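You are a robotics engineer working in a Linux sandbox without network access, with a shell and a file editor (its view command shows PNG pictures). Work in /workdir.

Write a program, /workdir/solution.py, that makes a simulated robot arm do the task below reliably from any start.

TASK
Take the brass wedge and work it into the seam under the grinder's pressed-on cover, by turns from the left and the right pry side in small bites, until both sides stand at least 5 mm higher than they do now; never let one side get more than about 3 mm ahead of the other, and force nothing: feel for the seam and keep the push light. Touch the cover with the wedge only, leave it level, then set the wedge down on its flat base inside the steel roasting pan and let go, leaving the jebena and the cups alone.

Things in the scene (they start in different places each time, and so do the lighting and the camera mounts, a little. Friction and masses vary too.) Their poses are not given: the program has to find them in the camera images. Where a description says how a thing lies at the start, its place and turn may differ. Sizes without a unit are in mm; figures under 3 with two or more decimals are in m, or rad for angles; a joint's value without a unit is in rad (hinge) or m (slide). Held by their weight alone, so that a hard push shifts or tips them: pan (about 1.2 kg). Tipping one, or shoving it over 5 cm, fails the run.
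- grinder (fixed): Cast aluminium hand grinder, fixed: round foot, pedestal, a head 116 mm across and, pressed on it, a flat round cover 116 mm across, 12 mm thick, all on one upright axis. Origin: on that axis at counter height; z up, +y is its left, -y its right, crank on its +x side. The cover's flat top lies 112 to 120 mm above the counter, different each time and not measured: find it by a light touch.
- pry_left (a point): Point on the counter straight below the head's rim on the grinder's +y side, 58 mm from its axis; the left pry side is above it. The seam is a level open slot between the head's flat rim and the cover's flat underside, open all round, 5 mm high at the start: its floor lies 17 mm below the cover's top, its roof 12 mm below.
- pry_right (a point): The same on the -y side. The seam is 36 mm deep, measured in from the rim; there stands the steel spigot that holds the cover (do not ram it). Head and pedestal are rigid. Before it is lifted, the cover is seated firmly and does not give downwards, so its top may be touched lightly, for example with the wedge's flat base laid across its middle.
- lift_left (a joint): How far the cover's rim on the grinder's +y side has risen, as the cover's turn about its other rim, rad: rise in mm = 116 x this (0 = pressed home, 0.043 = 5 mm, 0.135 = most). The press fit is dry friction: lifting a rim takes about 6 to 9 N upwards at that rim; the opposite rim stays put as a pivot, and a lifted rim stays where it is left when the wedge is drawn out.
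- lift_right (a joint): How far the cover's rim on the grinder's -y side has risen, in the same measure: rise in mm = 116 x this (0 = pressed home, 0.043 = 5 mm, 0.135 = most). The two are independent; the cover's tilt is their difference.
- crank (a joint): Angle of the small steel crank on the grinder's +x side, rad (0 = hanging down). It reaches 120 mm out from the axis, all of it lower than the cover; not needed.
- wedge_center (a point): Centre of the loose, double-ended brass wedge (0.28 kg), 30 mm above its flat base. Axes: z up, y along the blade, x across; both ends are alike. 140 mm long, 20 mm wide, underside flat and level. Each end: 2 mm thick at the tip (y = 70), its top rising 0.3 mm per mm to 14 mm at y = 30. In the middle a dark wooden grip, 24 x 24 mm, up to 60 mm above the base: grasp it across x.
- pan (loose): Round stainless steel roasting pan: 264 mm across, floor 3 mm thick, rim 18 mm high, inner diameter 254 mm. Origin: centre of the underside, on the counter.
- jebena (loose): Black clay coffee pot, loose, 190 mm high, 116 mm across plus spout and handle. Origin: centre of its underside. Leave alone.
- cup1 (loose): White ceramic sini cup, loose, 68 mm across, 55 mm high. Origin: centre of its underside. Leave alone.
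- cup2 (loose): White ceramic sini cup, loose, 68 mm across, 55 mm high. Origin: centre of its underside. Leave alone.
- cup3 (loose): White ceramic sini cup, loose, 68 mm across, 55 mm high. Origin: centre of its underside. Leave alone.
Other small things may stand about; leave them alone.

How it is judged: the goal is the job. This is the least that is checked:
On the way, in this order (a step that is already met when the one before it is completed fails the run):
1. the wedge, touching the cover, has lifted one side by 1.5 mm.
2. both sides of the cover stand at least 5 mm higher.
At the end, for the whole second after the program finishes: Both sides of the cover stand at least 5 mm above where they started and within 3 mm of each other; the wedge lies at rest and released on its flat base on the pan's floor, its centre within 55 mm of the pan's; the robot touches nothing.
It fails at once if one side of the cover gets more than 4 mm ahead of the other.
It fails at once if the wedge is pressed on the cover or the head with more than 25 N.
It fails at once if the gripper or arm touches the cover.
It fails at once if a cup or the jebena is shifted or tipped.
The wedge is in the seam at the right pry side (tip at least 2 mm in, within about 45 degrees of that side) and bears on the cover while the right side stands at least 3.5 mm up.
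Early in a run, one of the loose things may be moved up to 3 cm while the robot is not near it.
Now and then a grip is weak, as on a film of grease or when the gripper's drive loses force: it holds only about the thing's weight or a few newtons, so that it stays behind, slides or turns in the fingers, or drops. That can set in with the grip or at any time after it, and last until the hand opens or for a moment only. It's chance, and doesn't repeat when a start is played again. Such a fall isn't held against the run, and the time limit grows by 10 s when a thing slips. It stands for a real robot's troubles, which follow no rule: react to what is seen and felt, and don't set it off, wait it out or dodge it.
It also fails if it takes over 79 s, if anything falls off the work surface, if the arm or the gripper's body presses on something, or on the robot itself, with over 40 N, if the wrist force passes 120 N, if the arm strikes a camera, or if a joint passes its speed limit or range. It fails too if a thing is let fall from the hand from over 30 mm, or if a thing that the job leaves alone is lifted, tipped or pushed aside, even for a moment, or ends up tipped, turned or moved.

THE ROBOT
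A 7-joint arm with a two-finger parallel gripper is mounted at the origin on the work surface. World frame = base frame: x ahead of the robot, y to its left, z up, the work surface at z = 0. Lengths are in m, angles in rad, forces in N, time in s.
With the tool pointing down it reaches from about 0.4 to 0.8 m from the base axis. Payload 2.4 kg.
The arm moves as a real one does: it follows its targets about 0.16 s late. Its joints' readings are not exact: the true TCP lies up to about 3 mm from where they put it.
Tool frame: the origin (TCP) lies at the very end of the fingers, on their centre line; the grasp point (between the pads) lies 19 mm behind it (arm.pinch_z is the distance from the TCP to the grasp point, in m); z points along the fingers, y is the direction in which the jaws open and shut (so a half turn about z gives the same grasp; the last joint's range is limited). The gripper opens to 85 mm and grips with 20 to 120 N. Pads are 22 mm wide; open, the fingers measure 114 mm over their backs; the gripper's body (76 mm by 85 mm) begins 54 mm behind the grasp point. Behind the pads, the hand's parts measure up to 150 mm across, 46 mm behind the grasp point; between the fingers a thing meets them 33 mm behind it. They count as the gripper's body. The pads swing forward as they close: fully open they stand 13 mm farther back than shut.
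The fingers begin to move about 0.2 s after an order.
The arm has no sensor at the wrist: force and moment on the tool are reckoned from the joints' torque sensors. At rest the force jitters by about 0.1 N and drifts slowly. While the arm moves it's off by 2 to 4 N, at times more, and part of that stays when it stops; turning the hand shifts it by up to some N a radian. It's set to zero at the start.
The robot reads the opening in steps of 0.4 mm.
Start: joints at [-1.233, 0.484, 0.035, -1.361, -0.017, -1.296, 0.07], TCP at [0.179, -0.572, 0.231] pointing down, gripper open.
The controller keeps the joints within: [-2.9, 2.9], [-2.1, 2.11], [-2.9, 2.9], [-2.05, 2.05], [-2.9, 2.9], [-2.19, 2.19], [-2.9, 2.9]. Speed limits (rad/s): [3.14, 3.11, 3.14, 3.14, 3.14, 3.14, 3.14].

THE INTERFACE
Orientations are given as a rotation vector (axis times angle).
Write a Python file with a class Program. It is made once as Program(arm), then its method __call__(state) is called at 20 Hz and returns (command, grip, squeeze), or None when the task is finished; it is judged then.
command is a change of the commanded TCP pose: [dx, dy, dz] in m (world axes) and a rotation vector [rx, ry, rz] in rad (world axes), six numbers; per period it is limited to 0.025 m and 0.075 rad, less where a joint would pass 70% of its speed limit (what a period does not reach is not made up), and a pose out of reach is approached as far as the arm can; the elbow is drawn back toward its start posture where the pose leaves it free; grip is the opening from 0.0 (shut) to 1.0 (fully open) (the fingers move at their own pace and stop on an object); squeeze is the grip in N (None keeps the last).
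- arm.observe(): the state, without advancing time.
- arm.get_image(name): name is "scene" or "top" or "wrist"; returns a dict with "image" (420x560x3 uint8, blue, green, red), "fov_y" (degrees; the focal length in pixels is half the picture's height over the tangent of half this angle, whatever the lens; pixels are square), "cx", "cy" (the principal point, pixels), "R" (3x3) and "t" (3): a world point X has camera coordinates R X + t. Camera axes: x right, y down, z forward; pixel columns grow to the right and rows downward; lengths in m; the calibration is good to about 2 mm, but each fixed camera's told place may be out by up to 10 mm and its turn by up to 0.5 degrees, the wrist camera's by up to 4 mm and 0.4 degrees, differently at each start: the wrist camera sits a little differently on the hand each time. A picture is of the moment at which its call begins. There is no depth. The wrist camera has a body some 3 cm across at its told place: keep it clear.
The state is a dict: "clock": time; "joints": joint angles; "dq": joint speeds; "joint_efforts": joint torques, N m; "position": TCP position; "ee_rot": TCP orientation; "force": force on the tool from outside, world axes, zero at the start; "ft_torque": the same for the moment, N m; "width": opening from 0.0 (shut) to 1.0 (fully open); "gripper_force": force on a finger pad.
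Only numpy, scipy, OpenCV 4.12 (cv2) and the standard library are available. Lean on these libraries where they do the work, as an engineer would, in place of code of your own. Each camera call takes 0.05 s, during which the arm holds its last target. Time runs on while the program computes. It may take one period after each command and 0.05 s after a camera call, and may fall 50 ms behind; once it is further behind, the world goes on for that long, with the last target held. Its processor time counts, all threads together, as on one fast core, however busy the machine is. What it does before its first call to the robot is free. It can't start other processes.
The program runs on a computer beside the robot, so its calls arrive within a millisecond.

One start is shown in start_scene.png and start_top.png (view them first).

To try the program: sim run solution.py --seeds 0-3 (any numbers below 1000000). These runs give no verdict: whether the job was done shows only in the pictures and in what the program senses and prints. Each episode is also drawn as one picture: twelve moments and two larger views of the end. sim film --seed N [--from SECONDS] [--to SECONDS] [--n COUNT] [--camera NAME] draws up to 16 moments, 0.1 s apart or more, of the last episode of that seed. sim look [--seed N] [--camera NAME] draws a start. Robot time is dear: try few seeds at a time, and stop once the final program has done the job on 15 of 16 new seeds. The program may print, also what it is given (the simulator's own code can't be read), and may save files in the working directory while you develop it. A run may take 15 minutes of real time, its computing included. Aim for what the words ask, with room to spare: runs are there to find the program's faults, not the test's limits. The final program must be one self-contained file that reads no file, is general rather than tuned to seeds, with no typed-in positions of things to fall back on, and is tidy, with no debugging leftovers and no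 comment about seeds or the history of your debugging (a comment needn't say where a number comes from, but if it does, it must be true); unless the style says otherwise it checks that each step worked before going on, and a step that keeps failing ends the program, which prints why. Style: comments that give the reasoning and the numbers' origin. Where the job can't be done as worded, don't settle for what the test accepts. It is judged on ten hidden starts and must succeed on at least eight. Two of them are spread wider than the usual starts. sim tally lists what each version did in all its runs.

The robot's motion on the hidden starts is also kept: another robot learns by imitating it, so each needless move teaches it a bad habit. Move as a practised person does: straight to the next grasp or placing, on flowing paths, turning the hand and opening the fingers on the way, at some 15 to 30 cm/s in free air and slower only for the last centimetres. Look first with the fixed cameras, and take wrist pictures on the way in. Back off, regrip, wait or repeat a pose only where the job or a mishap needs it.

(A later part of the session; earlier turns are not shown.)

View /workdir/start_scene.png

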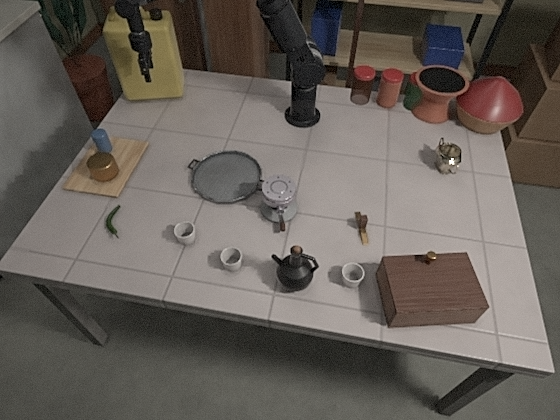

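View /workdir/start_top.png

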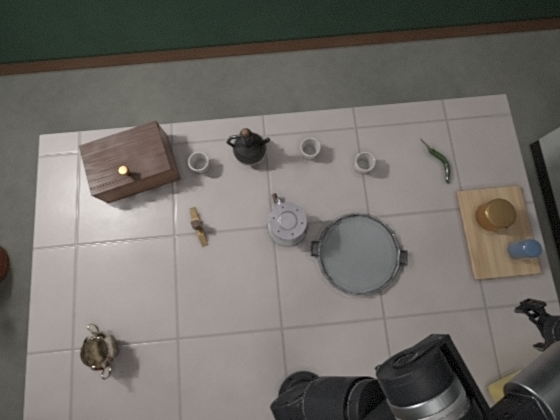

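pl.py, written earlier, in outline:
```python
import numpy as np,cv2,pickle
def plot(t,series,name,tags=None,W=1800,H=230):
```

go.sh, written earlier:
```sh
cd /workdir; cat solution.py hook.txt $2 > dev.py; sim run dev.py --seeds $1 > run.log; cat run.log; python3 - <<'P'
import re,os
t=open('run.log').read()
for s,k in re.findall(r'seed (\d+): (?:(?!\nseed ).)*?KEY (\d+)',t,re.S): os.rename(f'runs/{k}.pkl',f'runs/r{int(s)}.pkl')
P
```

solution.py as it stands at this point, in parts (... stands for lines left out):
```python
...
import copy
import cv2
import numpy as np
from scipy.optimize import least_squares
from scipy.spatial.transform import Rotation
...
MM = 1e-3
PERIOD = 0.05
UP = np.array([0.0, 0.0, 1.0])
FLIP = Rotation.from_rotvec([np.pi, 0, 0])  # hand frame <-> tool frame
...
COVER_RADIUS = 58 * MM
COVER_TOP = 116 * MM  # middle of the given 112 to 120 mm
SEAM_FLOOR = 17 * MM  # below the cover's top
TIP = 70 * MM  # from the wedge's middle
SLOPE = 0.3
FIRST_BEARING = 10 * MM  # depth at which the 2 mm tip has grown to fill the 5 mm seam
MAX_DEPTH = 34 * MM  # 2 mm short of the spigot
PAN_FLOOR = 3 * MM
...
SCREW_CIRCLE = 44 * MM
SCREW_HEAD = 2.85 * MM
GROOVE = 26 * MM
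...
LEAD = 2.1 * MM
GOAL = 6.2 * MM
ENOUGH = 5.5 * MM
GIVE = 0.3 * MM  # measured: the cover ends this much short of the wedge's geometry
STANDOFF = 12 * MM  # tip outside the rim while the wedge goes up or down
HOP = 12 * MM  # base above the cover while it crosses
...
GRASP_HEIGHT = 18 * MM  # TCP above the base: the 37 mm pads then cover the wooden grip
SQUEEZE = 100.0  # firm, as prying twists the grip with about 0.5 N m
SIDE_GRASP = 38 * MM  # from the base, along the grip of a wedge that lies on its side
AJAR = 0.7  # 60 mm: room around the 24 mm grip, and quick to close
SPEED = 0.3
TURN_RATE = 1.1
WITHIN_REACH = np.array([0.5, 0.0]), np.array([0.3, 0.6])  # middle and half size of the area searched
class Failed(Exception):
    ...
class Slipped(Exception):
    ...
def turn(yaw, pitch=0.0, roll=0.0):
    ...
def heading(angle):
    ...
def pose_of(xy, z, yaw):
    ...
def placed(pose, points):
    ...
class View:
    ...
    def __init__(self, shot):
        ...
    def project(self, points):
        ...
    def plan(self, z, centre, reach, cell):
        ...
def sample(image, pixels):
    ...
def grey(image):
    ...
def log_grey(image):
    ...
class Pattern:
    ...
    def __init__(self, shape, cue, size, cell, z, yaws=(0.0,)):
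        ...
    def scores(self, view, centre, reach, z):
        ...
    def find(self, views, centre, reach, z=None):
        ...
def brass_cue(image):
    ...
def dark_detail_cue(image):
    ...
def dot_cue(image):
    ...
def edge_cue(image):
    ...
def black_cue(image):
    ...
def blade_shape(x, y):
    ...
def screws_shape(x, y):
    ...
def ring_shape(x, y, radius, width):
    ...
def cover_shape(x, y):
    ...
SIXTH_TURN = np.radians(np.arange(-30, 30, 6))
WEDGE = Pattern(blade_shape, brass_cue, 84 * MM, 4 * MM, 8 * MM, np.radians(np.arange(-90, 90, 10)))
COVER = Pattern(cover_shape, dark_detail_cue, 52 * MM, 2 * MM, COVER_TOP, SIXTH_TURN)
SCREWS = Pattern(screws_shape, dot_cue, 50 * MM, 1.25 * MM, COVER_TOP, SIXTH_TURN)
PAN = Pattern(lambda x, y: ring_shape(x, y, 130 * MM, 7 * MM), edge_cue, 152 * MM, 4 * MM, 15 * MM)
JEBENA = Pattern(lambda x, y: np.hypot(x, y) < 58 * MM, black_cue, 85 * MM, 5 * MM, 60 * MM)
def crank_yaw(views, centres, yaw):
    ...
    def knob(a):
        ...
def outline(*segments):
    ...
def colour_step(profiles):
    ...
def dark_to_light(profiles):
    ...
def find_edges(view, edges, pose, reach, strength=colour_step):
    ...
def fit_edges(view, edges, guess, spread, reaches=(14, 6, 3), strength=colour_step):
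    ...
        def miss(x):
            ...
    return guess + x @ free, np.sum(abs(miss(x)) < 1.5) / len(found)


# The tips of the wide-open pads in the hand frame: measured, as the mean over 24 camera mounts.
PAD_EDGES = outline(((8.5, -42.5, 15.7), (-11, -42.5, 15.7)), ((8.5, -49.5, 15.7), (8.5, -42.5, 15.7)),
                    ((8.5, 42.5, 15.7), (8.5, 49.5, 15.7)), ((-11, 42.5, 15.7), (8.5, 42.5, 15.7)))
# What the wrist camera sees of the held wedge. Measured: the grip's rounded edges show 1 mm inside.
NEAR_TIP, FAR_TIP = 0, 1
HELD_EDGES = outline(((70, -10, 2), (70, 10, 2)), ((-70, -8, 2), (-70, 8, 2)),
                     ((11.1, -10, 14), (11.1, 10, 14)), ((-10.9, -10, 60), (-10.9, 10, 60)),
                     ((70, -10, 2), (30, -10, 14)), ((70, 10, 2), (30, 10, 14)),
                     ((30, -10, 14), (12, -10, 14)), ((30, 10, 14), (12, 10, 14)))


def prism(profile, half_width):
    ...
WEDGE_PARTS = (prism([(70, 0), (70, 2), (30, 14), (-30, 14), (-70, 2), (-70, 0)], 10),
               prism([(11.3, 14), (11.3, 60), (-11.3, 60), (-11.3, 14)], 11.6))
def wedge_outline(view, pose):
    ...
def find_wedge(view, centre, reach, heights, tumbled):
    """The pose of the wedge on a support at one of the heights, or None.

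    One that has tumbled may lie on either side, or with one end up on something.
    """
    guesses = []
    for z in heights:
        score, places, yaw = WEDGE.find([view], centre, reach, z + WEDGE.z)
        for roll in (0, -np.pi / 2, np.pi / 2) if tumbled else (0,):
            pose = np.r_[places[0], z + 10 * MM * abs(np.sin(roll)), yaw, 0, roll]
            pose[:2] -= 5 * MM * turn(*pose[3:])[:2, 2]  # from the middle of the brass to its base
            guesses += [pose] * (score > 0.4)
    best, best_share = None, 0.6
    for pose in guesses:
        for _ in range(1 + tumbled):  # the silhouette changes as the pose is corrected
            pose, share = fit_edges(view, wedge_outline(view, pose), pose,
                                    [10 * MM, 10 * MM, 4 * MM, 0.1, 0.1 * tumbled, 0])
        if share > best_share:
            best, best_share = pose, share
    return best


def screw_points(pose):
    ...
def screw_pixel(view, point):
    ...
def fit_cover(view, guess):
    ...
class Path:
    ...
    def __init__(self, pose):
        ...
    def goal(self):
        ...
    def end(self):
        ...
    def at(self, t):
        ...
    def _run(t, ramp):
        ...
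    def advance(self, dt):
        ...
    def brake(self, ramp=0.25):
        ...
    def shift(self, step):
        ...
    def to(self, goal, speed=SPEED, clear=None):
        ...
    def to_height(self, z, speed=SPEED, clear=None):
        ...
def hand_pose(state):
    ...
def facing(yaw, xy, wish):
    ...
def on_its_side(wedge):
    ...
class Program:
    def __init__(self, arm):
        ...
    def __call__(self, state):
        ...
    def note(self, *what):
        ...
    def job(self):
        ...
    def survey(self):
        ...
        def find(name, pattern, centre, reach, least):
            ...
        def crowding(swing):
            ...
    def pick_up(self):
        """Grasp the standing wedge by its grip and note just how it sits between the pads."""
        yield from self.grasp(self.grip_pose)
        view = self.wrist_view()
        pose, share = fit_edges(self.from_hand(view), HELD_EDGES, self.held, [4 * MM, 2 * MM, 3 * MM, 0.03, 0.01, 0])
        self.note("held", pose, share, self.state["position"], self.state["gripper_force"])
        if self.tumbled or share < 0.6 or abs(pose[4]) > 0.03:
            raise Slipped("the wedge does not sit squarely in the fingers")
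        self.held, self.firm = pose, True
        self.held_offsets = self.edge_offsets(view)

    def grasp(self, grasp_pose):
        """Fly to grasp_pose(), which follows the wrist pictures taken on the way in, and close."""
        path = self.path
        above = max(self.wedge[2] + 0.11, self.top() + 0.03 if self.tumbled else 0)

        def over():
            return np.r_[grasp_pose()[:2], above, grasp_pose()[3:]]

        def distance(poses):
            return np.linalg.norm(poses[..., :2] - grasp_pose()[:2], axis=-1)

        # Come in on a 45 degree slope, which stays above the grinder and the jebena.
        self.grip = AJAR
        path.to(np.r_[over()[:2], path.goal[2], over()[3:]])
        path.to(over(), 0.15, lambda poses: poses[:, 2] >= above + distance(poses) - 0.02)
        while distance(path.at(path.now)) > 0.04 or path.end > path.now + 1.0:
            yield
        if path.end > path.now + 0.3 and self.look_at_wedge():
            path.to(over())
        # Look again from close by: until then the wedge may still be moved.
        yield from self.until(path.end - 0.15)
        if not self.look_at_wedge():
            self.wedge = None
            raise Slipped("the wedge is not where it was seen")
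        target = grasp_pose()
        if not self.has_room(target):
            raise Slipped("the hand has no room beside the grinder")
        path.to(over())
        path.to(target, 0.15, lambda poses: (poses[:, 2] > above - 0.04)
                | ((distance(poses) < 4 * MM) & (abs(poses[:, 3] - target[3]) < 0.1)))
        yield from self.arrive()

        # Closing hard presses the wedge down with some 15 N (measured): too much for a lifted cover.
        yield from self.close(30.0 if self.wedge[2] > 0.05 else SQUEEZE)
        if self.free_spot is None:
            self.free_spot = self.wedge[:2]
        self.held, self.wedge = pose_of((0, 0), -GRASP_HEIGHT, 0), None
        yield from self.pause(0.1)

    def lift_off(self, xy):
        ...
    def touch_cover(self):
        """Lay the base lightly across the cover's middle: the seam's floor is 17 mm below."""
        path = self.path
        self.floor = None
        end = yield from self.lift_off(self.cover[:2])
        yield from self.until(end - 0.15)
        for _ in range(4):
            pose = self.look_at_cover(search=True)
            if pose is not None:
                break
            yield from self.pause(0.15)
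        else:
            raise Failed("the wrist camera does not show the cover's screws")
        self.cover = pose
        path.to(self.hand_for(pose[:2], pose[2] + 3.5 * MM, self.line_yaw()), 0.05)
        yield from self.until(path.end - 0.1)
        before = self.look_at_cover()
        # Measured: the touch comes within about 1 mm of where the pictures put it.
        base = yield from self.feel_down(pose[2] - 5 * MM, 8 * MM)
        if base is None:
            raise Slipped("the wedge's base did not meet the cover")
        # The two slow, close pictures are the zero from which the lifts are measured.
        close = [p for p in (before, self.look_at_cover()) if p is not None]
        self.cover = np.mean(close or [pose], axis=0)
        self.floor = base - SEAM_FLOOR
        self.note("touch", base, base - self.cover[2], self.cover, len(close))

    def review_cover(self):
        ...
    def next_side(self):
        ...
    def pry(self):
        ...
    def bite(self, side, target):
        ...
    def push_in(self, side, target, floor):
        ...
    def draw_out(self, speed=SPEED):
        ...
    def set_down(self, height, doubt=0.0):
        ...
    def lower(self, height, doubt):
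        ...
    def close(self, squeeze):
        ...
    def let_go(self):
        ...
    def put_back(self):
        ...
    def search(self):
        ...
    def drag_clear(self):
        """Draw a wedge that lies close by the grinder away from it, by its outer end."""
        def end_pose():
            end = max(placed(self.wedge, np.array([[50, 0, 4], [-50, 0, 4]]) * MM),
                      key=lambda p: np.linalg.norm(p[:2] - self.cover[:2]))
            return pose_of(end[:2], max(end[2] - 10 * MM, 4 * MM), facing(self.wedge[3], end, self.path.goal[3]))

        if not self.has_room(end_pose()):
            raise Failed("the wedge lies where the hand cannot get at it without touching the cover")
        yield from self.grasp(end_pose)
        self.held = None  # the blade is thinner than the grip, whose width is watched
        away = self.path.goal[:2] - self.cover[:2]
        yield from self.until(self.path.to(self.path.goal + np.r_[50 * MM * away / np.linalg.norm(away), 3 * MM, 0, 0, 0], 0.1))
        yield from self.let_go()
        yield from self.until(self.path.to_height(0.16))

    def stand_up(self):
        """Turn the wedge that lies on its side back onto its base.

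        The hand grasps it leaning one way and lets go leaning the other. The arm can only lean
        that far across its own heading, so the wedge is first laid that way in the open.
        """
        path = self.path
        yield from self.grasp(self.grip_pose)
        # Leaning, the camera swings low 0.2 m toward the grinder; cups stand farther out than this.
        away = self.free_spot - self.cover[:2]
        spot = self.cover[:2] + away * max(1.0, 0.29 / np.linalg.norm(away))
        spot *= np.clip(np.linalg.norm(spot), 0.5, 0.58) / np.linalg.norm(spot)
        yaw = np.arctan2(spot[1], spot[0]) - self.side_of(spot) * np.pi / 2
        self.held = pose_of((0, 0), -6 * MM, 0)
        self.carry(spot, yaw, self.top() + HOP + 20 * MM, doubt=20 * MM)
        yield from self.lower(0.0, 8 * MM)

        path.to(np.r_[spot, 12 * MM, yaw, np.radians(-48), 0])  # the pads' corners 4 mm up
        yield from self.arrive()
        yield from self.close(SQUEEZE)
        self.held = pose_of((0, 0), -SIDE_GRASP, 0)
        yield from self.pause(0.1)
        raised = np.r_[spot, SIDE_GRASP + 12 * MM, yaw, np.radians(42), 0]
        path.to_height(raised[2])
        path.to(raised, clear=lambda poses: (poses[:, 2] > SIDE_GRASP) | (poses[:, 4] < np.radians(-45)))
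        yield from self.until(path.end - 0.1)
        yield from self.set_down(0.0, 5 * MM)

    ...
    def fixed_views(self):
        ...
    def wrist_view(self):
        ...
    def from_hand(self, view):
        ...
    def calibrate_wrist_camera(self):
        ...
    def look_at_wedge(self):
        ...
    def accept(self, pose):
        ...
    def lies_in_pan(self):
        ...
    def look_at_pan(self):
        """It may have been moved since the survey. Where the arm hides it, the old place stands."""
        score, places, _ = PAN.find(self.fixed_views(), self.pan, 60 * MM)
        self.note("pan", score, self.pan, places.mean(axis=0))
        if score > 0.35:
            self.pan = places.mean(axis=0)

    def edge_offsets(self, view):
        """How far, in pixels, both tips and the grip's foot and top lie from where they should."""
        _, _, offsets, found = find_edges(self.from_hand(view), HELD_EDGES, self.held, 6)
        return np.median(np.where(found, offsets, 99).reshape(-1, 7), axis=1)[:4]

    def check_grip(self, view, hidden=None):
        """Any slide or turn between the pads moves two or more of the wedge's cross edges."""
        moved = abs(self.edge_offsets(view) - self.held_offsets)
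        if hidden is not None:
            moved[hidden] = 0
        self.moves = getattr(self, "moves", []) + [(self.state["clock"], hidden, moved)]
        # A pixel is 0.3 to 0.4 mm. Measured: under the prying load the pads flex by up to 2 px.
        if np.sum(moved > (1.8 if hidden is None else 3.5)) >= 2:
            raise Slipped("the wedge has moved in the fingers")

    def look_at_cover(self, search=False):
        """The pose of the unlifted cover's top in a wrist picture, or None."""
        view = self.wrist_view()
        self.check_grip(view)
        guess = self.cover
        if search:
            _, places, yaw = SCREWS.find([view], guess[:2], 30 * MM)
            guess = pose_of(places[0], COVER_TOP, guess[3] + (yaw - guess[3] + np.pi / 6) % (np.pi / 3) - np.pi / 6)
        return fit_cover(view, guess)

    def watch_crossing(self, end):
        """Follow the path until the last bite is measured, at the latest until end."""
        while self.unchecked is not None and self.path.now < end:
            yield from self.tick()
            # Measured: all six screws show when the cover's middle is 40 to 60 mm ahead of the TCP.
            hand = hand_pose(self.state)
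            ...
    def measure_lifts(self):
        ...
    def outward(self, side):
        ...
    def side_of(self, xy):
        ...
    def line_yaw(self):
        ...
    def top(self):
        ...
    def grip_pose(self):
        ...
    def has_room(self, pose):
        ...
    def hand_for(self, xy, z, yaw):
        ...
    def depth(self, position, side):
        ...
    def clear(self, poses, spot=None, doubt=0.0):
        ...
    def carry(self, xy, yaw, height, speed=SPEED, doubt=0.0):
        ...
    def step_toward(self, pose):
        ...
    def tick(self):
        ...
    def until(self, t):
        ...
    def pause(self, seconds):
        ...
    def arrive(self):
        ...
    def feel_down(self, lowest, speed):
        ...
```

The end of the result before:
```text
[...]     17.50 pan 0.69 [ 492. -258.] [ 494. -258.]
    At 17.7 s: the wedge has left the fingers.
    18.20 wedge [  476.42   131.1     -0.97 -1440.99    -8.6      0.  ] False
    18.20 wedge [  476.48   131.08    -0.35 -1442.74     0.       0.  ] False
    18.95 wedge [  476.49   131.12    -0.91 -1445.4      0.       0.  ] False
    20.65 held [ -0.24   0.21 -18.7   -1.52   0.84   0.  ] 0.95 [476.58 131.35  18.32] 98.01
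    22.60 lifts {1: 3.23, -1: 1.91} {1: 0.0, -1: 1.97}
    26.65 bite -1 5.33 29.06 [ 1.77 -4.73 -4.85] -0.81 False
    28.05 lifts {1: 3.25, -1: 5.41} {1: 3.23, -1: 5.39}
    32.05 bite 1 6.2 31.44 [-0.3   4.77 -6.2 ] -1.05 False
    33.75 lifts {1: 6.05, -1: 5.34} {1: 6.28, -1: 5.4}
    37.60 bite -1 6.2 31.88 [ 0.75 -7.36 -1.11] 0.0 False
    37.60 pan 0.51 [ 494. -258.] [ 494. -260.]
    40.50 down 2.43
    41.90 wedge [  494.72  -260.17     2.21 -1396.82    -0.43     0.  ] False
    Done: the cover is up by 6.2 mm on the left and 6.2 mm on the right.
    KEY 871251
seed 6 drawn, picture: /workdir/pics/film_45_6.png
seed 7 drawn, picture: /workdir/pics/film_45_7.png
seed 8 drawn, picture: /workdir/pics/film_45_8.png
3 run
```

```bash
cd /workdir; python3 - <<'E'
from pl import *
np.set_printoptions(suppress=True,precision=1,linewidth=200)
d=pickle.load(open('runs/r6.pkl','rb'))
for t,h,m in d['info']['moves']:
    if 10<t<16: print(round(t,2),h,m)
o=[c['image'] for c in d['pics'] if c['name']=='wrist' and 10.5<c['st']['clock']<16]
for l in d['log']:
    if 13.9<l['clock']<16: print(round(l['clock'],2),l['position']*1e3,l['force'],round(l['gripper_force']),round(l['width']*85,1))
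d=pickle.load(open('runs/r7.pkl','rb'))
for l in d['log']:
    if 6.1<l['clock']<8.7: print(round(l['clock'],2),l['position']*1e3,l['force'],round(l['gripper_force'],1),round(l['width']*85,1))
o+=[c['image'] for c in d['pics'] if c['name']=='wrist' and 14<c['st']['clock']<17]
sheet(o,'m.png')
E
```

View /workdir/m.png

```text
11.05 None [0.  0.2 0.3 0.2]
12.85 None [0.3 0.2 0.7 0. ]
13.35 None [0.1 0.2 0.2 0.2]
14.05 None [0.  0.6 1.1 0.9]
15.45 None [0.4 0.6 1.9 1.8]
13.95 [ 506.4 -134.4  136.2] [ 0.2 -1.4 -2.8] 98 22.7
14.0 [ 506.4 -134.4  135.8] [ 0.4 -1.4 -3.1] 98 22.7
14.05 [ 506.4 -134.4  135.5] [ 0.2 -0.8  0.4] 98 22.7
14.15 [ 506.6 -134.5  135.3] [-0.6 -0.8  4.5] 99 22.7
14.2 [ 506.6 -134.6  135.3] [-0.2 -0.9  1.8] 99 22.7
14.25 [ 506.6 -134.6  135.5] [ 0.3 -1.4 -3.2] 98 22.7
14.3 [ 506.7 -134.5  136.1] [ 0.6 -1.2 -3.2] 98 22.7
14.35 [ 506.3 -134.4  137.1] [ 0.8 -0.9 -3.5] 98 22.7
14.4 [ 505.5 -134.2  138.5] [ 0.5 -0.8 -3.6] 98 22.7
14.45 [ 505.1 -134.2  140.4] [-0.  -0.4 -3.4] 98 22.7
14.5 [ 505.3 -134.5  142.7] [-0.1 -0.6 -3.2] 98 22.7
14.55 [ 505.8 -135.5  144.7] [-0.2 -0.4 -3. ] 98 22.7
14.6 [ 506.1 -137.4  146.2] [-0.7  0.4 -2.5] 98 22.7
14.65 [ 506.1 -140.4  147. ] [ 0.   0.3 -2.3] 98 22.7
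14.7 [ 505.8 -144.9  147.7] [ 0.2  0.2 -2.1] 98 22.7
14.75 [ 505.5 -151.1  148.2] [-0.1  0.2 -2. ] 98 22.7
14.8 [ 505.  -158.8  148.5] [ 0.2  0.2 -1.8] 98 22.7
14.85 [ 504.4 -168.   148.5] [-0.4  0.7 -1.9] 98 22.7
14.9 [ 503.6 -178.3  148.5] [-0.1  1.3 -1.7] 98 22.7
14.95 [ 502.8 -189.7  148.5] [-0.   0.6 -2.4] 98 22.7
15.0 [ 502.  -201.6  148.5] [ 0.5 -0.5 -3.2] 98 22.7
15.05 [ 501.1 -213.7  148.5] [ 0.3 -0.9 -3.1] 98 22.7
15.1 [ 500.2 -225.5  148.4] [ 0.4 -0.2 -2.9] 98 22.7
15.15 [ 499.3 -236.5  148.4] [ 0.6 -0.4 -2.5] 98 22.7
15.2 [ 498.5 -246.4  148.2] [ 0.4 -0.8 -1.7] 98 22.7
15.25 [ 497.9 -254.9  147.5] [ 0.6 -0.8 -1.6] 98 22.7
15.3 [ 497.2 -261.7  146. ] [ 0.4 -1.4 -1.9] 98 22.7
15.35 [ 496.6 -266.8  143.1] [ 0.4 -1.2 -1.3] 98 22.7
15.4 [ 496.6 -270.4  139. ] [ 0.7 -0.5 -2.2] 98 22.7
15.45 [ 497.2 -272.6  134.5] [ 1.  -0.7 -2.2] 98 22.7
15.55 [ 496.9 -273.5  125.5] [ 0.1 -0.5 -2.9] 98 22.7
15.6 [ 496.6 -273.2  122.6] [-0.2 -0.2 -2.8] 98 22.7
15.65 [ 496.7 -273.3  120.5] [-0.2 -0.1 -2.1] 98 22.7
15.7 [ 496.8 -273.3  119. ] [ 0.3  0.2 -2.2] 98 22.7
15.75 [ 496.9 -273.3  118. ] [ 0.3  0.5 -2.5] 98 22.7
15.8 [ 496.9 -273.3  117.4] [ 0.6  0.5 -2.4] 98 22.7
15.85 [ 496.9 -273.4  117. ] [ 0.8  0.5 -2.5] 98 22.7
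15.9 [ 496.8 -273.5  116.6] [ 0.8  0.4 -2.6] 98 22.7
6.15 [481.1 382.8  18.5] [-1.1  0.8 -1.6] 97.8 22.7
6.2 [481.1 382.9  18.4] [-1.3  1.3  3.9] 97.9 22.7
6.25 [481.1 382.9  18.4] [-1.6  0.9  3.2] 97.9 22.7
6.35 [481.1 382.9  18.4] [-0.6  1.4 -0.9] 72.0 23.1
6.4 [481.  382.8  18.2] [-0.9  1.6  1.6] 14.7 23.9
6.45 [480.9 382.8  18.2] [-1.1  0.8 -0.6] 9.3 23.9
6.5 [480.7 382.7  18.5] [-0.9  1.3 -0.5] 8.7 23.9
6.55 [480.3 382.4  19.2] [-0.9  1.3 -0.7] 8.6 23.9
6.6 [480.3 382.3  20.7] [-1.   0.9 -0.1] 8.5 23.9
6.65 [480.4 382.3  22.5] [-0.3  0.9  0.2] 8.0 23.9
6.7 [480.7 382.4  24.1] [-0.5  1.1  0.1] 7.6 23.9
6.75 [480.9 382.5  25.1] [-0.6  0.9 -0.3] 7.3 23.9
6.8 [481.  382.6  25.7] [-0.6  0.8 -0.4] 7.2 23.9
6.85 [481.  382.6  25.9] [-0.4  0.9 -0.6] 7.1 23.9
7.0 [481.  382.6  26.4] [-0.7  0.6 -0.5] 8.1 23.9
7.05 [481.  382.7  26.5] [-0.4  0.6 -0.6] 8.5 23.9
7.1 [481.  382.8  26.6] [-0.5  0.6 -0.6] 8.5 23.9
7.15 [481.  382.9  26.7] [-0.8  0.5 -0.4] 8.5 23.9
7.2 [481.1 382.9  26.9] [-0.7  0.8 -0.4] 8.5 23.9
7.25 [481.2 382.9  27.1] [-0.7  0.7 -0.3] 8.5 23.9
7.3 [481.2 382.9  27.1] [-0.6  1.   0.1] 8.5 23.9
7.35 [481.2 382.9  27.1] [-0.8  0.9  1.3] 8.7 23.9
7.4 [481.2 382.9  27. ] [-0.6  1.1  1.5] 8.7 23.9
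7.45 [481.2 382.9  26.8] [-0.2  1.5  1.6] 8.8 23.9
7.5 [481.  382.8  26.2] [-0.5  1.4  1.7] 8.9 23.9
7.55 [480.9 382.8  25.6] [-0.6  1.2  1.8] 9.1 23.9
7.6 [480.8 382.8  24.8] [-0.5  1.6  2. ] 9.4 23.9
7.65 [480.8 382.8  24.1] [-0.1  1.5  2. ] 9.6 23.9
7.7 [480.8 382.7  23.4] [-0.5  1.7  2.6] 9.9 23.9
7.75 [480.8 382.7  22.7] [-0.5  1.8  2.3] 10.1 23.9
7.8 [480.8 382.7  22.1] [-0.4  1.8  2.7] 10.3 23.9
7.85 [480.8 382.7  21.5] [-0.3  1.8  2.4] 10.6 23.9
7.9 [480.8 382.7  20.9] [-0.6  1.7  2.2] 9.0 23.9
7.95 [480.8 382.7  20.2] [-0.8  1.8  2.2] 8.6 23.9
8.0 [480.9 382.7  19.6] [-0.7  1.5  2.1] 8.6 23.9
8.05 [480.9 382.7  19. ] [-0.4  1.4  2.1] 8.6 23.9
8.1 [480.9 382.6  18.4] [-0.5  1.6  1.8] 8.6 23.9
8.15 [480.9 382.6  17.8] [-0.7  1.4  1.7] 8.6 23.9
8.2 [480.9 382.6  17.2] [-0.8  1.1  1.6] 8.6 23.9
8.25 [480.9 382.6  16.6] [-0.8  1.   1.4] 8.6 23.9
8.3 [480.9 382.6  16. ] [-0.8  0.6  1.4] 8.6 23.9
8.35 [480.9 382.6  15.4] [-0.4  0.6  1.6] 8.6 23.9
8.4 [480.9 382.6  14.8] [-0.6  0.7  1.6] 8.6 23.9
8.45 [480.9 382.6  14.3] [-0.5  0.7  1.5] 8.5 23.9
8.5 [480.9 382.6  13.9] [-0.6  0.6  1.4] 8.5 23.9
8.55 [480.8 382.6  13.7] [-0.4  0.5  1.8] 8.5 23.9
8.6 [480.8 382.5  13.6] [-0.7 -0.2  1. ] 0.0 29.9
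8.65 [480.8 382.4  13.5] [-0.7 -0.1  0.8] 0.0 37.0
```

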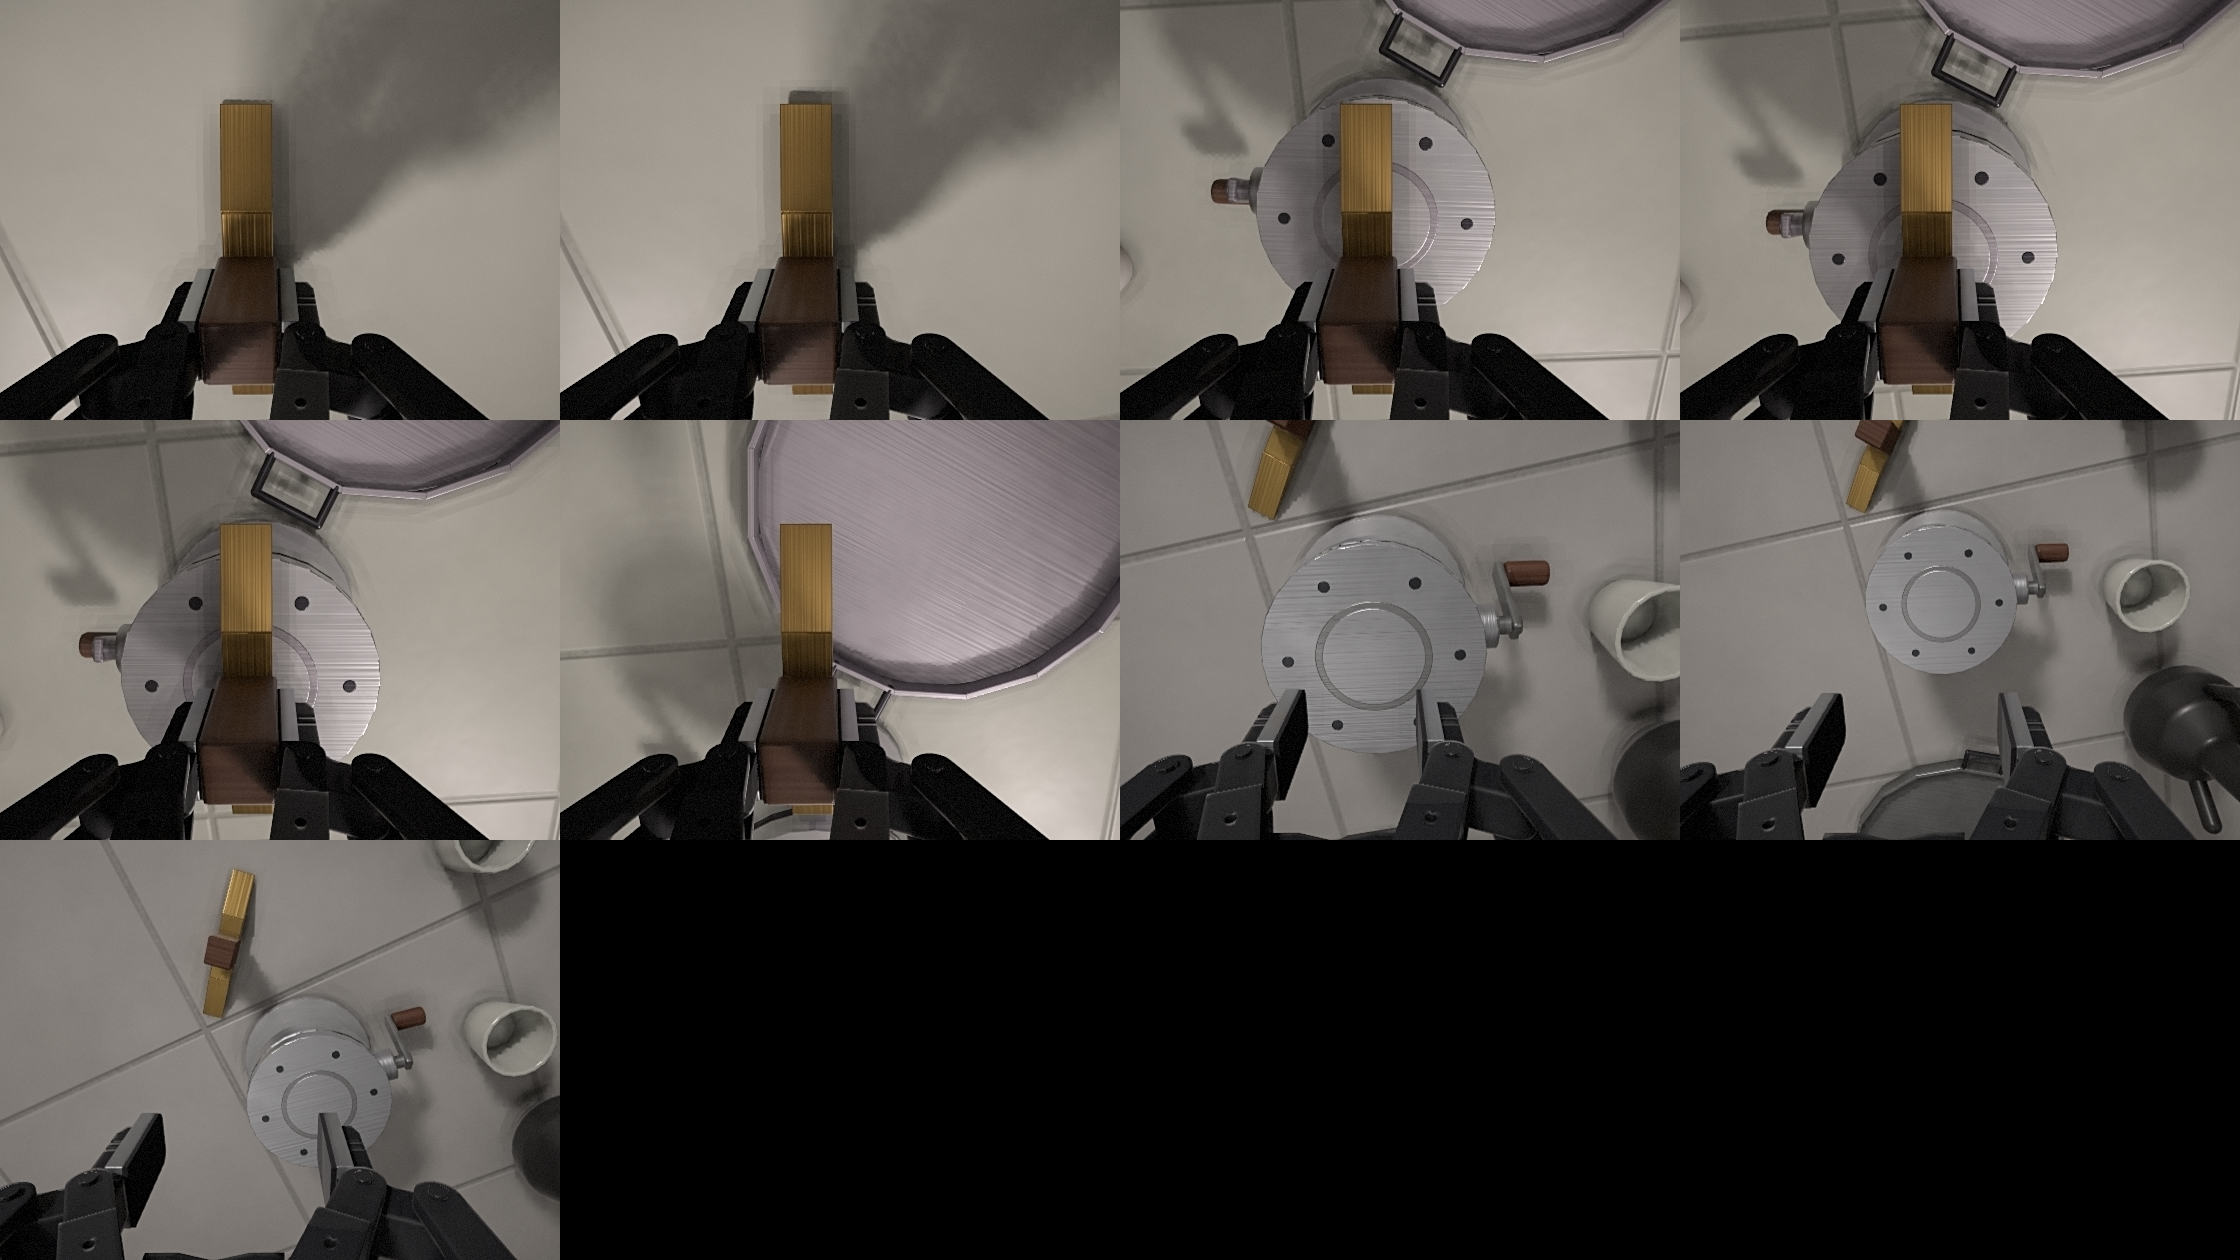

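```bash
cd /workdir; python3 - <<'E'
from pl import *
np.set_printoptions(suppress=True,precision=2,linewidth=200)
d=pickle.load(open('runs/r6.pkl','rb'))
P=[c for c in d['pics'] if c['name']=='wrist' and (10.5<c['st']['clock']<16 or 22<c['st']['clock']<31)]
def edge(im,r0,r1,c0,c1):
    p=im[r0:r1,c0:c1].astype(float).mean(1);g=np.linalg.norm(np.diff(p,axis=0),axis=1);w=np.maximum(g-.5*g.max(),0);return r0+(w*np.arange(len(g))).sum()/w.sum()
for c in P:
    im=c['image'];print(round(c['st']['clock'],2),np.array([edge(im,96,112,230,262),edge(im,205,220,230,262),edge(im,248,266,230,262),edge(im,378,388,205,230),edge(im,388,400,240,265)]))
sheet([cv2.resize(cv2.convertScaleAbs(c['image'][200:410,190:290],alpha=2),None,fx=3.5,fy=3.5,interpolation=0) for c in P[:6]],'m.png',6)
E
```

View /workdir/m.png

```text
10.7 [100.14 211.18 255.61 383.92 393.8 ]
11.05 [104.   211.19 255.86 383.88 393.57]
12.85 [103.2  210.71 256.24 383.46 393.37]
13.35 [103.8  210.65 255.85 383.48 393.36]
14.05 [103.97 210.58 255.   383.54 393.  ]
15.45 [103.   211.   255.5  383.   393.42]
22.6 [100.57 208.18 257.02 379.62 391.  ]
22.95 [101.   208.   253.   379.56 391.  ]
24.45 [100.67 207.62 253.54 379.64 390.94]
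25.75 [100.   207.96 254.94 379.54 391.4 ]
27.25 [ 99.86 207.77 254.11 381.   395.52]
27.5 [ 99.   208.35 255.31 380.88 396.96]
27.75 [ 99.   208.53 252.   379.11 392.64]
29.55 [100.34 207.7  253.   379.74 390.95]
30.1 [100.   207.62 256.23 379.64 390.87]
```

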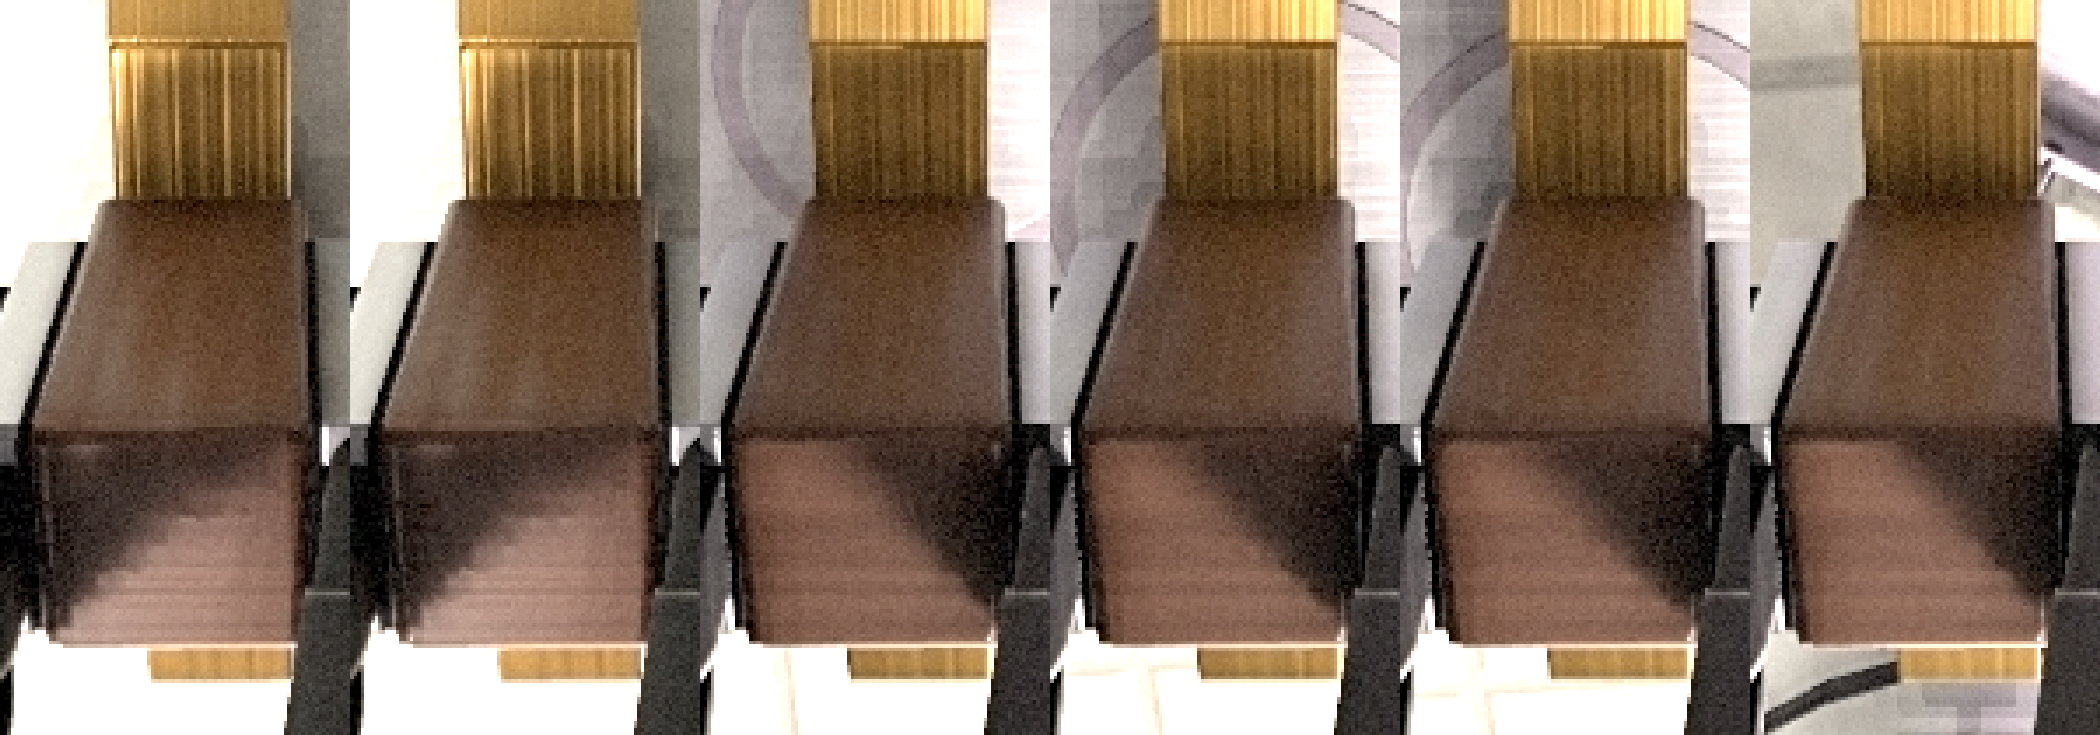

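```bash
cd /workdir; cat > ed.py <<'E'
s=open('solution.py').read()
def rep(a,b):
    global s
    assert s.count(a)>=1,a
    s=s.replace(a,b)
def between(a,b,new):
    global s
    i=s.index(a);j=s.index(b,i);s=s[:i]+new+s[j:]
def save(): open('solution.py','w').write(s)
E
python3 - <<'E'
from ed import *
between("    def edge_offsets","    def look_at_cover",'''    def edge_offsets(self, view):
        """How far, in pixels, both tips and the grip's foot and top lie from where they should."""
        _, _, offsets, found = find_edges(self.from_hand(view), HELD_EDGES, self.held, 6)
        return np.median(np.where(found, offsets, 99).reshape(-1, 7), axis=1)[:4]

    def remember_grip(self, view):
        """Note the edges to watch: those found where expected, and not crowded by the grip's top."""
        offsets = self.edge_offsets(view)
        rows = self.from_hand(view).project(placed(self.held, HELD_EDGES[0][3::7]))[:, 1]
        usable = abs(offsets) < 2
        usable[FAR_TIP] &= rows[FAR_TIP] > rows[GRIP_TOP] + 5
        self.held_offsets = np.where(usable, offsets, np.nan)

    def check_grip(self, view, tip_in_seam=None):
        """Any slide or turn between the pads moves the wedge's cross edges in the picture."""
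        # A pixel is 0.3 to 0.4 mm. Measured: the tips keep still to about 1 px, the grip's glossy
        # edges to 2 px, and under the prying load the pads flex by up to 2 px more.
        moved = np.nan_to_num(abs(self.edge_offsets(view) - self.held_offsets)) / [1.6, 1.6, 3.2, 2.8]
        if tip_in_seam is not None:
            moved /= 1.7
            moved[tip_in_seam] = 0
        self.moves = getattr(self, "moves", []) + [(self.state["clock"], tip_in_seam, moved)]
        if np.sum(moved > 1) >= 2 or moved[[NEAR_TIP, FAR_TIP]].max() > 2:
            raise Slipped("the wedge has moved in the fingers")

''')
rep("NEAR_TIP, FAR_TIP = 0, 1","NEAR_TIP, FAR_TIP, GRIP_TOP = 0, 1, 3")
rep("        self.held_offsets = self.edge_offsets(view)\n","        self.remember_grip(view)\n")
rep('''        self.held, self.wedge = pose_of((0, 0), -GRASP_HEIGHT, 0), None
        yield from self.pause(0.1)''','''        self.wedge = None
        yield from self.pause(0.1)''')
rep('''        yield from self.grasp(self.grip_pose)
        view = self.wrist_view()
''','''        yield from self.grasp(self.grip_pose)
        self.held = pose_of((0, 0), -GRASP_HEIGHT, 0)
        view = self.wrist_view()
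''')
rep("        self.held = None  # the blade is thinner than the grip, whose width is watched\n","")
rep('''        if not self.has_room(target):
            raise Slipped("the hand has no room beside the grinder")''','''        if on_its_side(self.wedge) != lying or not self.has_room(target):
            raise Slipped("from close by, the wedge calls for another grasp")''')
rep('''        path = self.path
        above = max(''','''        path, lying = self.path, on_its_side(self.wedge)
        above = max(''')
rep("        if share > best_share:","        if share > best_share and pose[2] > -8 * MM:")
save()
E
cat > f2.txt <<'E'

_Q = Program
class Program(_Q):
    """dev only: lay the wedge on its side after the first grasp."""
    done = False
    def touch_cover(s):
        if s.done:
            yield from super().touch_cover(); return
        s.done = True; s.firm = False; p = s.path
        k = int(abs(s.pics[0]['t'][0] * 1e7 + s.pics[0]['t'][1] * 1e8) % 1e6)
        xy, yaw, roll = PLANS[k](s)
        s.carry(xy, facing(yaw, xy, p.goal[3]), .14)
        p.to(p.goal + [0, 0, 0, 0, 0, roll]); yield from s.until(p.end)
        yield from s.until(p.to_height(.034)); yield from s.pause(.2)
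        s.held = None; s.grip = 1.; yield from s.pause(1.)
        yield from s.until(p.to_height(.15)); yield from s.until(p.to(pose_of(xy, .15, p.goal[3])))
        raise Slipped('FAULT laid on side')
PLANS = {430742: lambda s: (s.free_spot + [.05, 0], 0., .55),
         606822: lambda s: (s.pan, -1.5, .55),
         493459: lambda s: (s.cover[:2] + .145 * s.outward(-s.first_side), s.line_yaw(), -.55)}
E
bash go.sh 10-12 f2.txt; bash go.sh 7 f1.txt
```

```text
seed 10: stopped at 14.18 s: the force at the wrist passed 120 N (14.18 s, 0.13 s of it while the program computed)
  peaks (forces smoothed over 0.04 s; joint_speed as a share of its limit): {'wrist_N': 124.24, 'joint_speed': 0.67}
  printed:
    1.65 wedge [ 433.03 -289.28   -2.66  771.66    0.      0.  ] False
    2.50 wedge [ 432.68 -289.7    -1.76  771.39    0.      0.  ] False
    4.20 held [  0.32  -0.1  -19.06   3.21  -1.55   0.  ] 0.98 [ 432.99 -289.83   18.41] 98.45
    At 10.8 s: FAULT laid on side.
    11.10 wedge [ 479.03 -302.33    9.58 -121.34  -12.25 1570.8 ] True
    11.88 wedge [ 478.95 -302.77    9.48 -120.61   -8.22 1570.8 ] True
    12.73 wedge [ 479.29 -303.66    9.46 -112.86  -49.37 1570.8 ] True
seed 11: ran (46.16 s, 0.06 s of it while the program computed)
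  peaks (forces smoothed over 0.04 s; joint_speed as a share of its limit): {'wrist_N': 11.83, 'joint_speed': 0.58}
  printed:
    2.40 wedge [ 461.05 -334.37   -2.36 1090.3     0.      0.  ] False
    4.10 held [ -0.19  -0.09 -19.3    0.12   2.96   0.  ] 1.0 [ 461.21 -334.77   18.53] 98.64
    At 11.6 s: FAULT laid on side.
    11.80 wedge [  385.22   389.73     0.69 -1494.79    -0.16     0.  ] False
    11.80 wedge [  385.06   389.44     1.13 -1496.95     0.       0.  ] False
    12.30 wedge [  385.49   389.33    -0.44 -1501.15     0.       0.  ] False
    15.00 held [ -0.     0.07 -18.82   3.87   0.05   0.  ] 1.0 [385.53 389.3   21.18] 98.08
    18.65 touch 111.81 -0.76 [ 544.41  -38.12  112.57 -278.85    9.34   -1.49] 2
    22.25 bite 1 2.1 17.66 [ 1.39  4.63 -5.59] -0.05 False
    27.20 bite -1 4.25 24.89 [-1.09 -4.37 -4.53] 0.01 False
    28.80 lifts {1: 1.21, -1: 4.62} {1: 2.15, -1: 4.32}
    32.55 bite 1 6.2 31.2 [ 1.66  4.01 -5.85] -0.46 False
    37.90 bite -1 6.2 31.06 [-1.71 -4.97 -3.26] 0.0 False
    37.90 pan 0.68 [376. 390.] [378. 388.]
    43.35 down 2.44
    44.75 wedge [ 378.77  386.91    1.64 1296.61    3.41    0.  ] False
    Done: the cover is up by 6.2 mm on the left and 6.3 mm on the right.
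    KEY 606822
seed 12: ran (49.95 s, 0.25 s of it while the program computed)
  peaks (forces smoothed over 0.04 s; joint_speed as a share of its limit): {'wrist_N': 31.8, 'joint_speed': 0.56}
  printed:
    1.70 wedge [ 431.1  -260.29   -3.05 1030.73    0.      0.  ] False
    2.55 wedge [ 451.45 -252.12   -2.69 1030.23    0.      0.  ] False
    4.25 held [  0.69  -0.1  -18.85   2.69  -0.22   0.  ] 1.0 [ 451.34 -252.12   18.39] 97.53
    At 9.9 s: FAULT laid on side.
    10.20 wedge [ 526.57  -66.32   -3.22 1371.3     2.56    0.  ] False
    10.20 wedge [ 526.69  -65.69   -4.07 1371.64    0.      0.  ] False
    10.80 wedge [ 526.23  -66.92   -1.56 1370.66    0.      0.  ] False
    12.50 held [  0.42   0.18 -21.32  -1.81 -63.46   0.  ] 1.0 [526.   -66.99  18.31] 97.49
    At 12.5 s: the wedge does not sit squarely in the fingers.
    12.95 pan 0.66 [484. 306.] [484. 306.]
    17.10 down 0.32
    18.50 wedge [ 451.87 -252.     -1.62 1370.49   -3.13    0.  ] False
    18.50 wedge [ 451.88 -252.08   -1.64 1369.31    0.      0.  ] False
    18.90 wedge [ 451.89 -252.04   -1.7  1369.32    0.      0.  ] False
    20.60 held [  0.27  -0.02 -19.22  -0.01   2.48   0.  ] 1.0 [ 452.18 -252.26   18.66] 98.75
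    23.80 touch 116.57 -0.95 [ 559.45   69.23  117.52 -190.5     1.38   -0.12] 2
    27.60 bite 1 2.1 17.78 [ 2.31  4.77 -2.45] 0.0 False
    28.85 lifts {1: 2.07, -1: 0.09} {1: 2.19, -1: 0.0}
    32.60 bite -1 4.23 25.06 [-0.37 -4.12 -6.23] -0.22 False
    34.20 lifts {1: 2.07, -1: 4.26} {1: 2.13, -1: 4.37}
    38.05 bite 1 6.2 31.83 [ 1.36  4.98 -3.27] 0.0 False
    39.45 lifts {1: 6.53, -1: 4.42} {1: 6.34, -1: 4.31}
    43.55 bite -1 6.2 31.56 [-0.82 -5.76 -2.77] 0.0 False
    43.55 pan 0.66 [484. 306.] [484. 308.]
    45.35 lifts {1: 6.81, -1: 6.61} {1: 6.43, -1: 6.26}
    47.10 down 2.33
    48.50 wedge [ 484.35  308.07    1.11 1380.77    0.19    0.  ] False
    Done: the cover is up by 6.4 mm on the left and 6.4 mm on the right.
    KEY 493459
seed 10 drawn, picture: /workdir/pics/film_48_10.png
seed 11 drawn, picture: /workdir/pics/film_48_11.png
seed 12 drawn, picture: /workdir/pics/film_48_12.png
3 run
seed 7: ran (59.24 s, 0.34 s of it while the program computed)
  peaks (forces smoothed over 0.04 s; joint_speed as a share of its limit): {'wrist_N': 12.61, 'joint_speed': 0.47}
  printed:
    3.70 wedge [ 480.    383.18   -2.39 -127.94    0.      0.  ] False
    4.55 wedge [ 480.96  382.73   -1.27 -127.67    0.      0.  ] False
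    6.25 held [  0.86   0.   -18.81   5.32   5.02   0.  ] 0.89 [481.12 382.85  18.43] 97.91
    FAULT at 7.65 [0.53 0.19 0.16]
    At 8.4 s: the wedge has left the fingers.
    11.53 wedge [  572.64    68.88     6.21   922.69   -24.65 -1570.8 ] True
    12.71 wedge [  570.99    71.51     8.83   927.7     -8.5  -1570.8 ] True
    13.56 wedge [  571.06    73.87     8.31   938.59    38.98 -1570.8 ] True
    19.26 down -0.08
    24.56 down 2.05
    26.36 wedge [452.1  363.41  -1.13 685.33   9.6    0.  ] False
    27.06 wedge [451.35 362.94  -1.99 680.47   0.     0.  ] False
    27.91 wedge [451.58 361.4   -1.37 685.22   0.     0.  ] False
    29.61 held [  0.86   0.14 -19.02   1.2    7.58   0.  ] 1.0 [451.78 361.5   18.44] 97.8
    33.26 touch 111.3 -0.81 [ 584.46  -59.53  112.11 -156.81    1.53   -4.14] 2
    36.96 bite -1 2.1 17.75 [-0.72 -3.48 -3.08] 0.0 False
    38.21 lifts {1: 0.0, -1: 1.98} {1: 0.0, -1: 2.18}
    41.86 bite 1 4.18 24.96 [ 0.41  3.82 -5.09] -0.65 False
    43.46 lifts {1: 4.07, -1: 2.01} {1: 4.34, -1: 2.08}
    47.21 bite -1 6.2 31.85 [-0.77 -4.27 -4.89] -0.25 False
    48.61 lifts {1: 3.99, -1: 6.26} {1: 4.2, -1: 6.31}
    52.56 bite 1 6.2 32.15 [0.11 4.92 1.05] 0.1 False
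    52.56 pan 0.66 [ 506. -410.] [ 524. -406.]
    54.31 lifts {1: 6.32, -1: 6.33} {1: 6.36, -1: 6.28}
    56.41 down 2.3
    57.81 wedge [ 524.48 -406.53    1.97 1412.05    3.36    0.  ] False
    Done: the cover is up by 6.3 mm on the left and 6.3 mm on the right.
    KEY 708730
seed 7 drawn, picture: /workdir/pics/film_49_7.png
1 run
```

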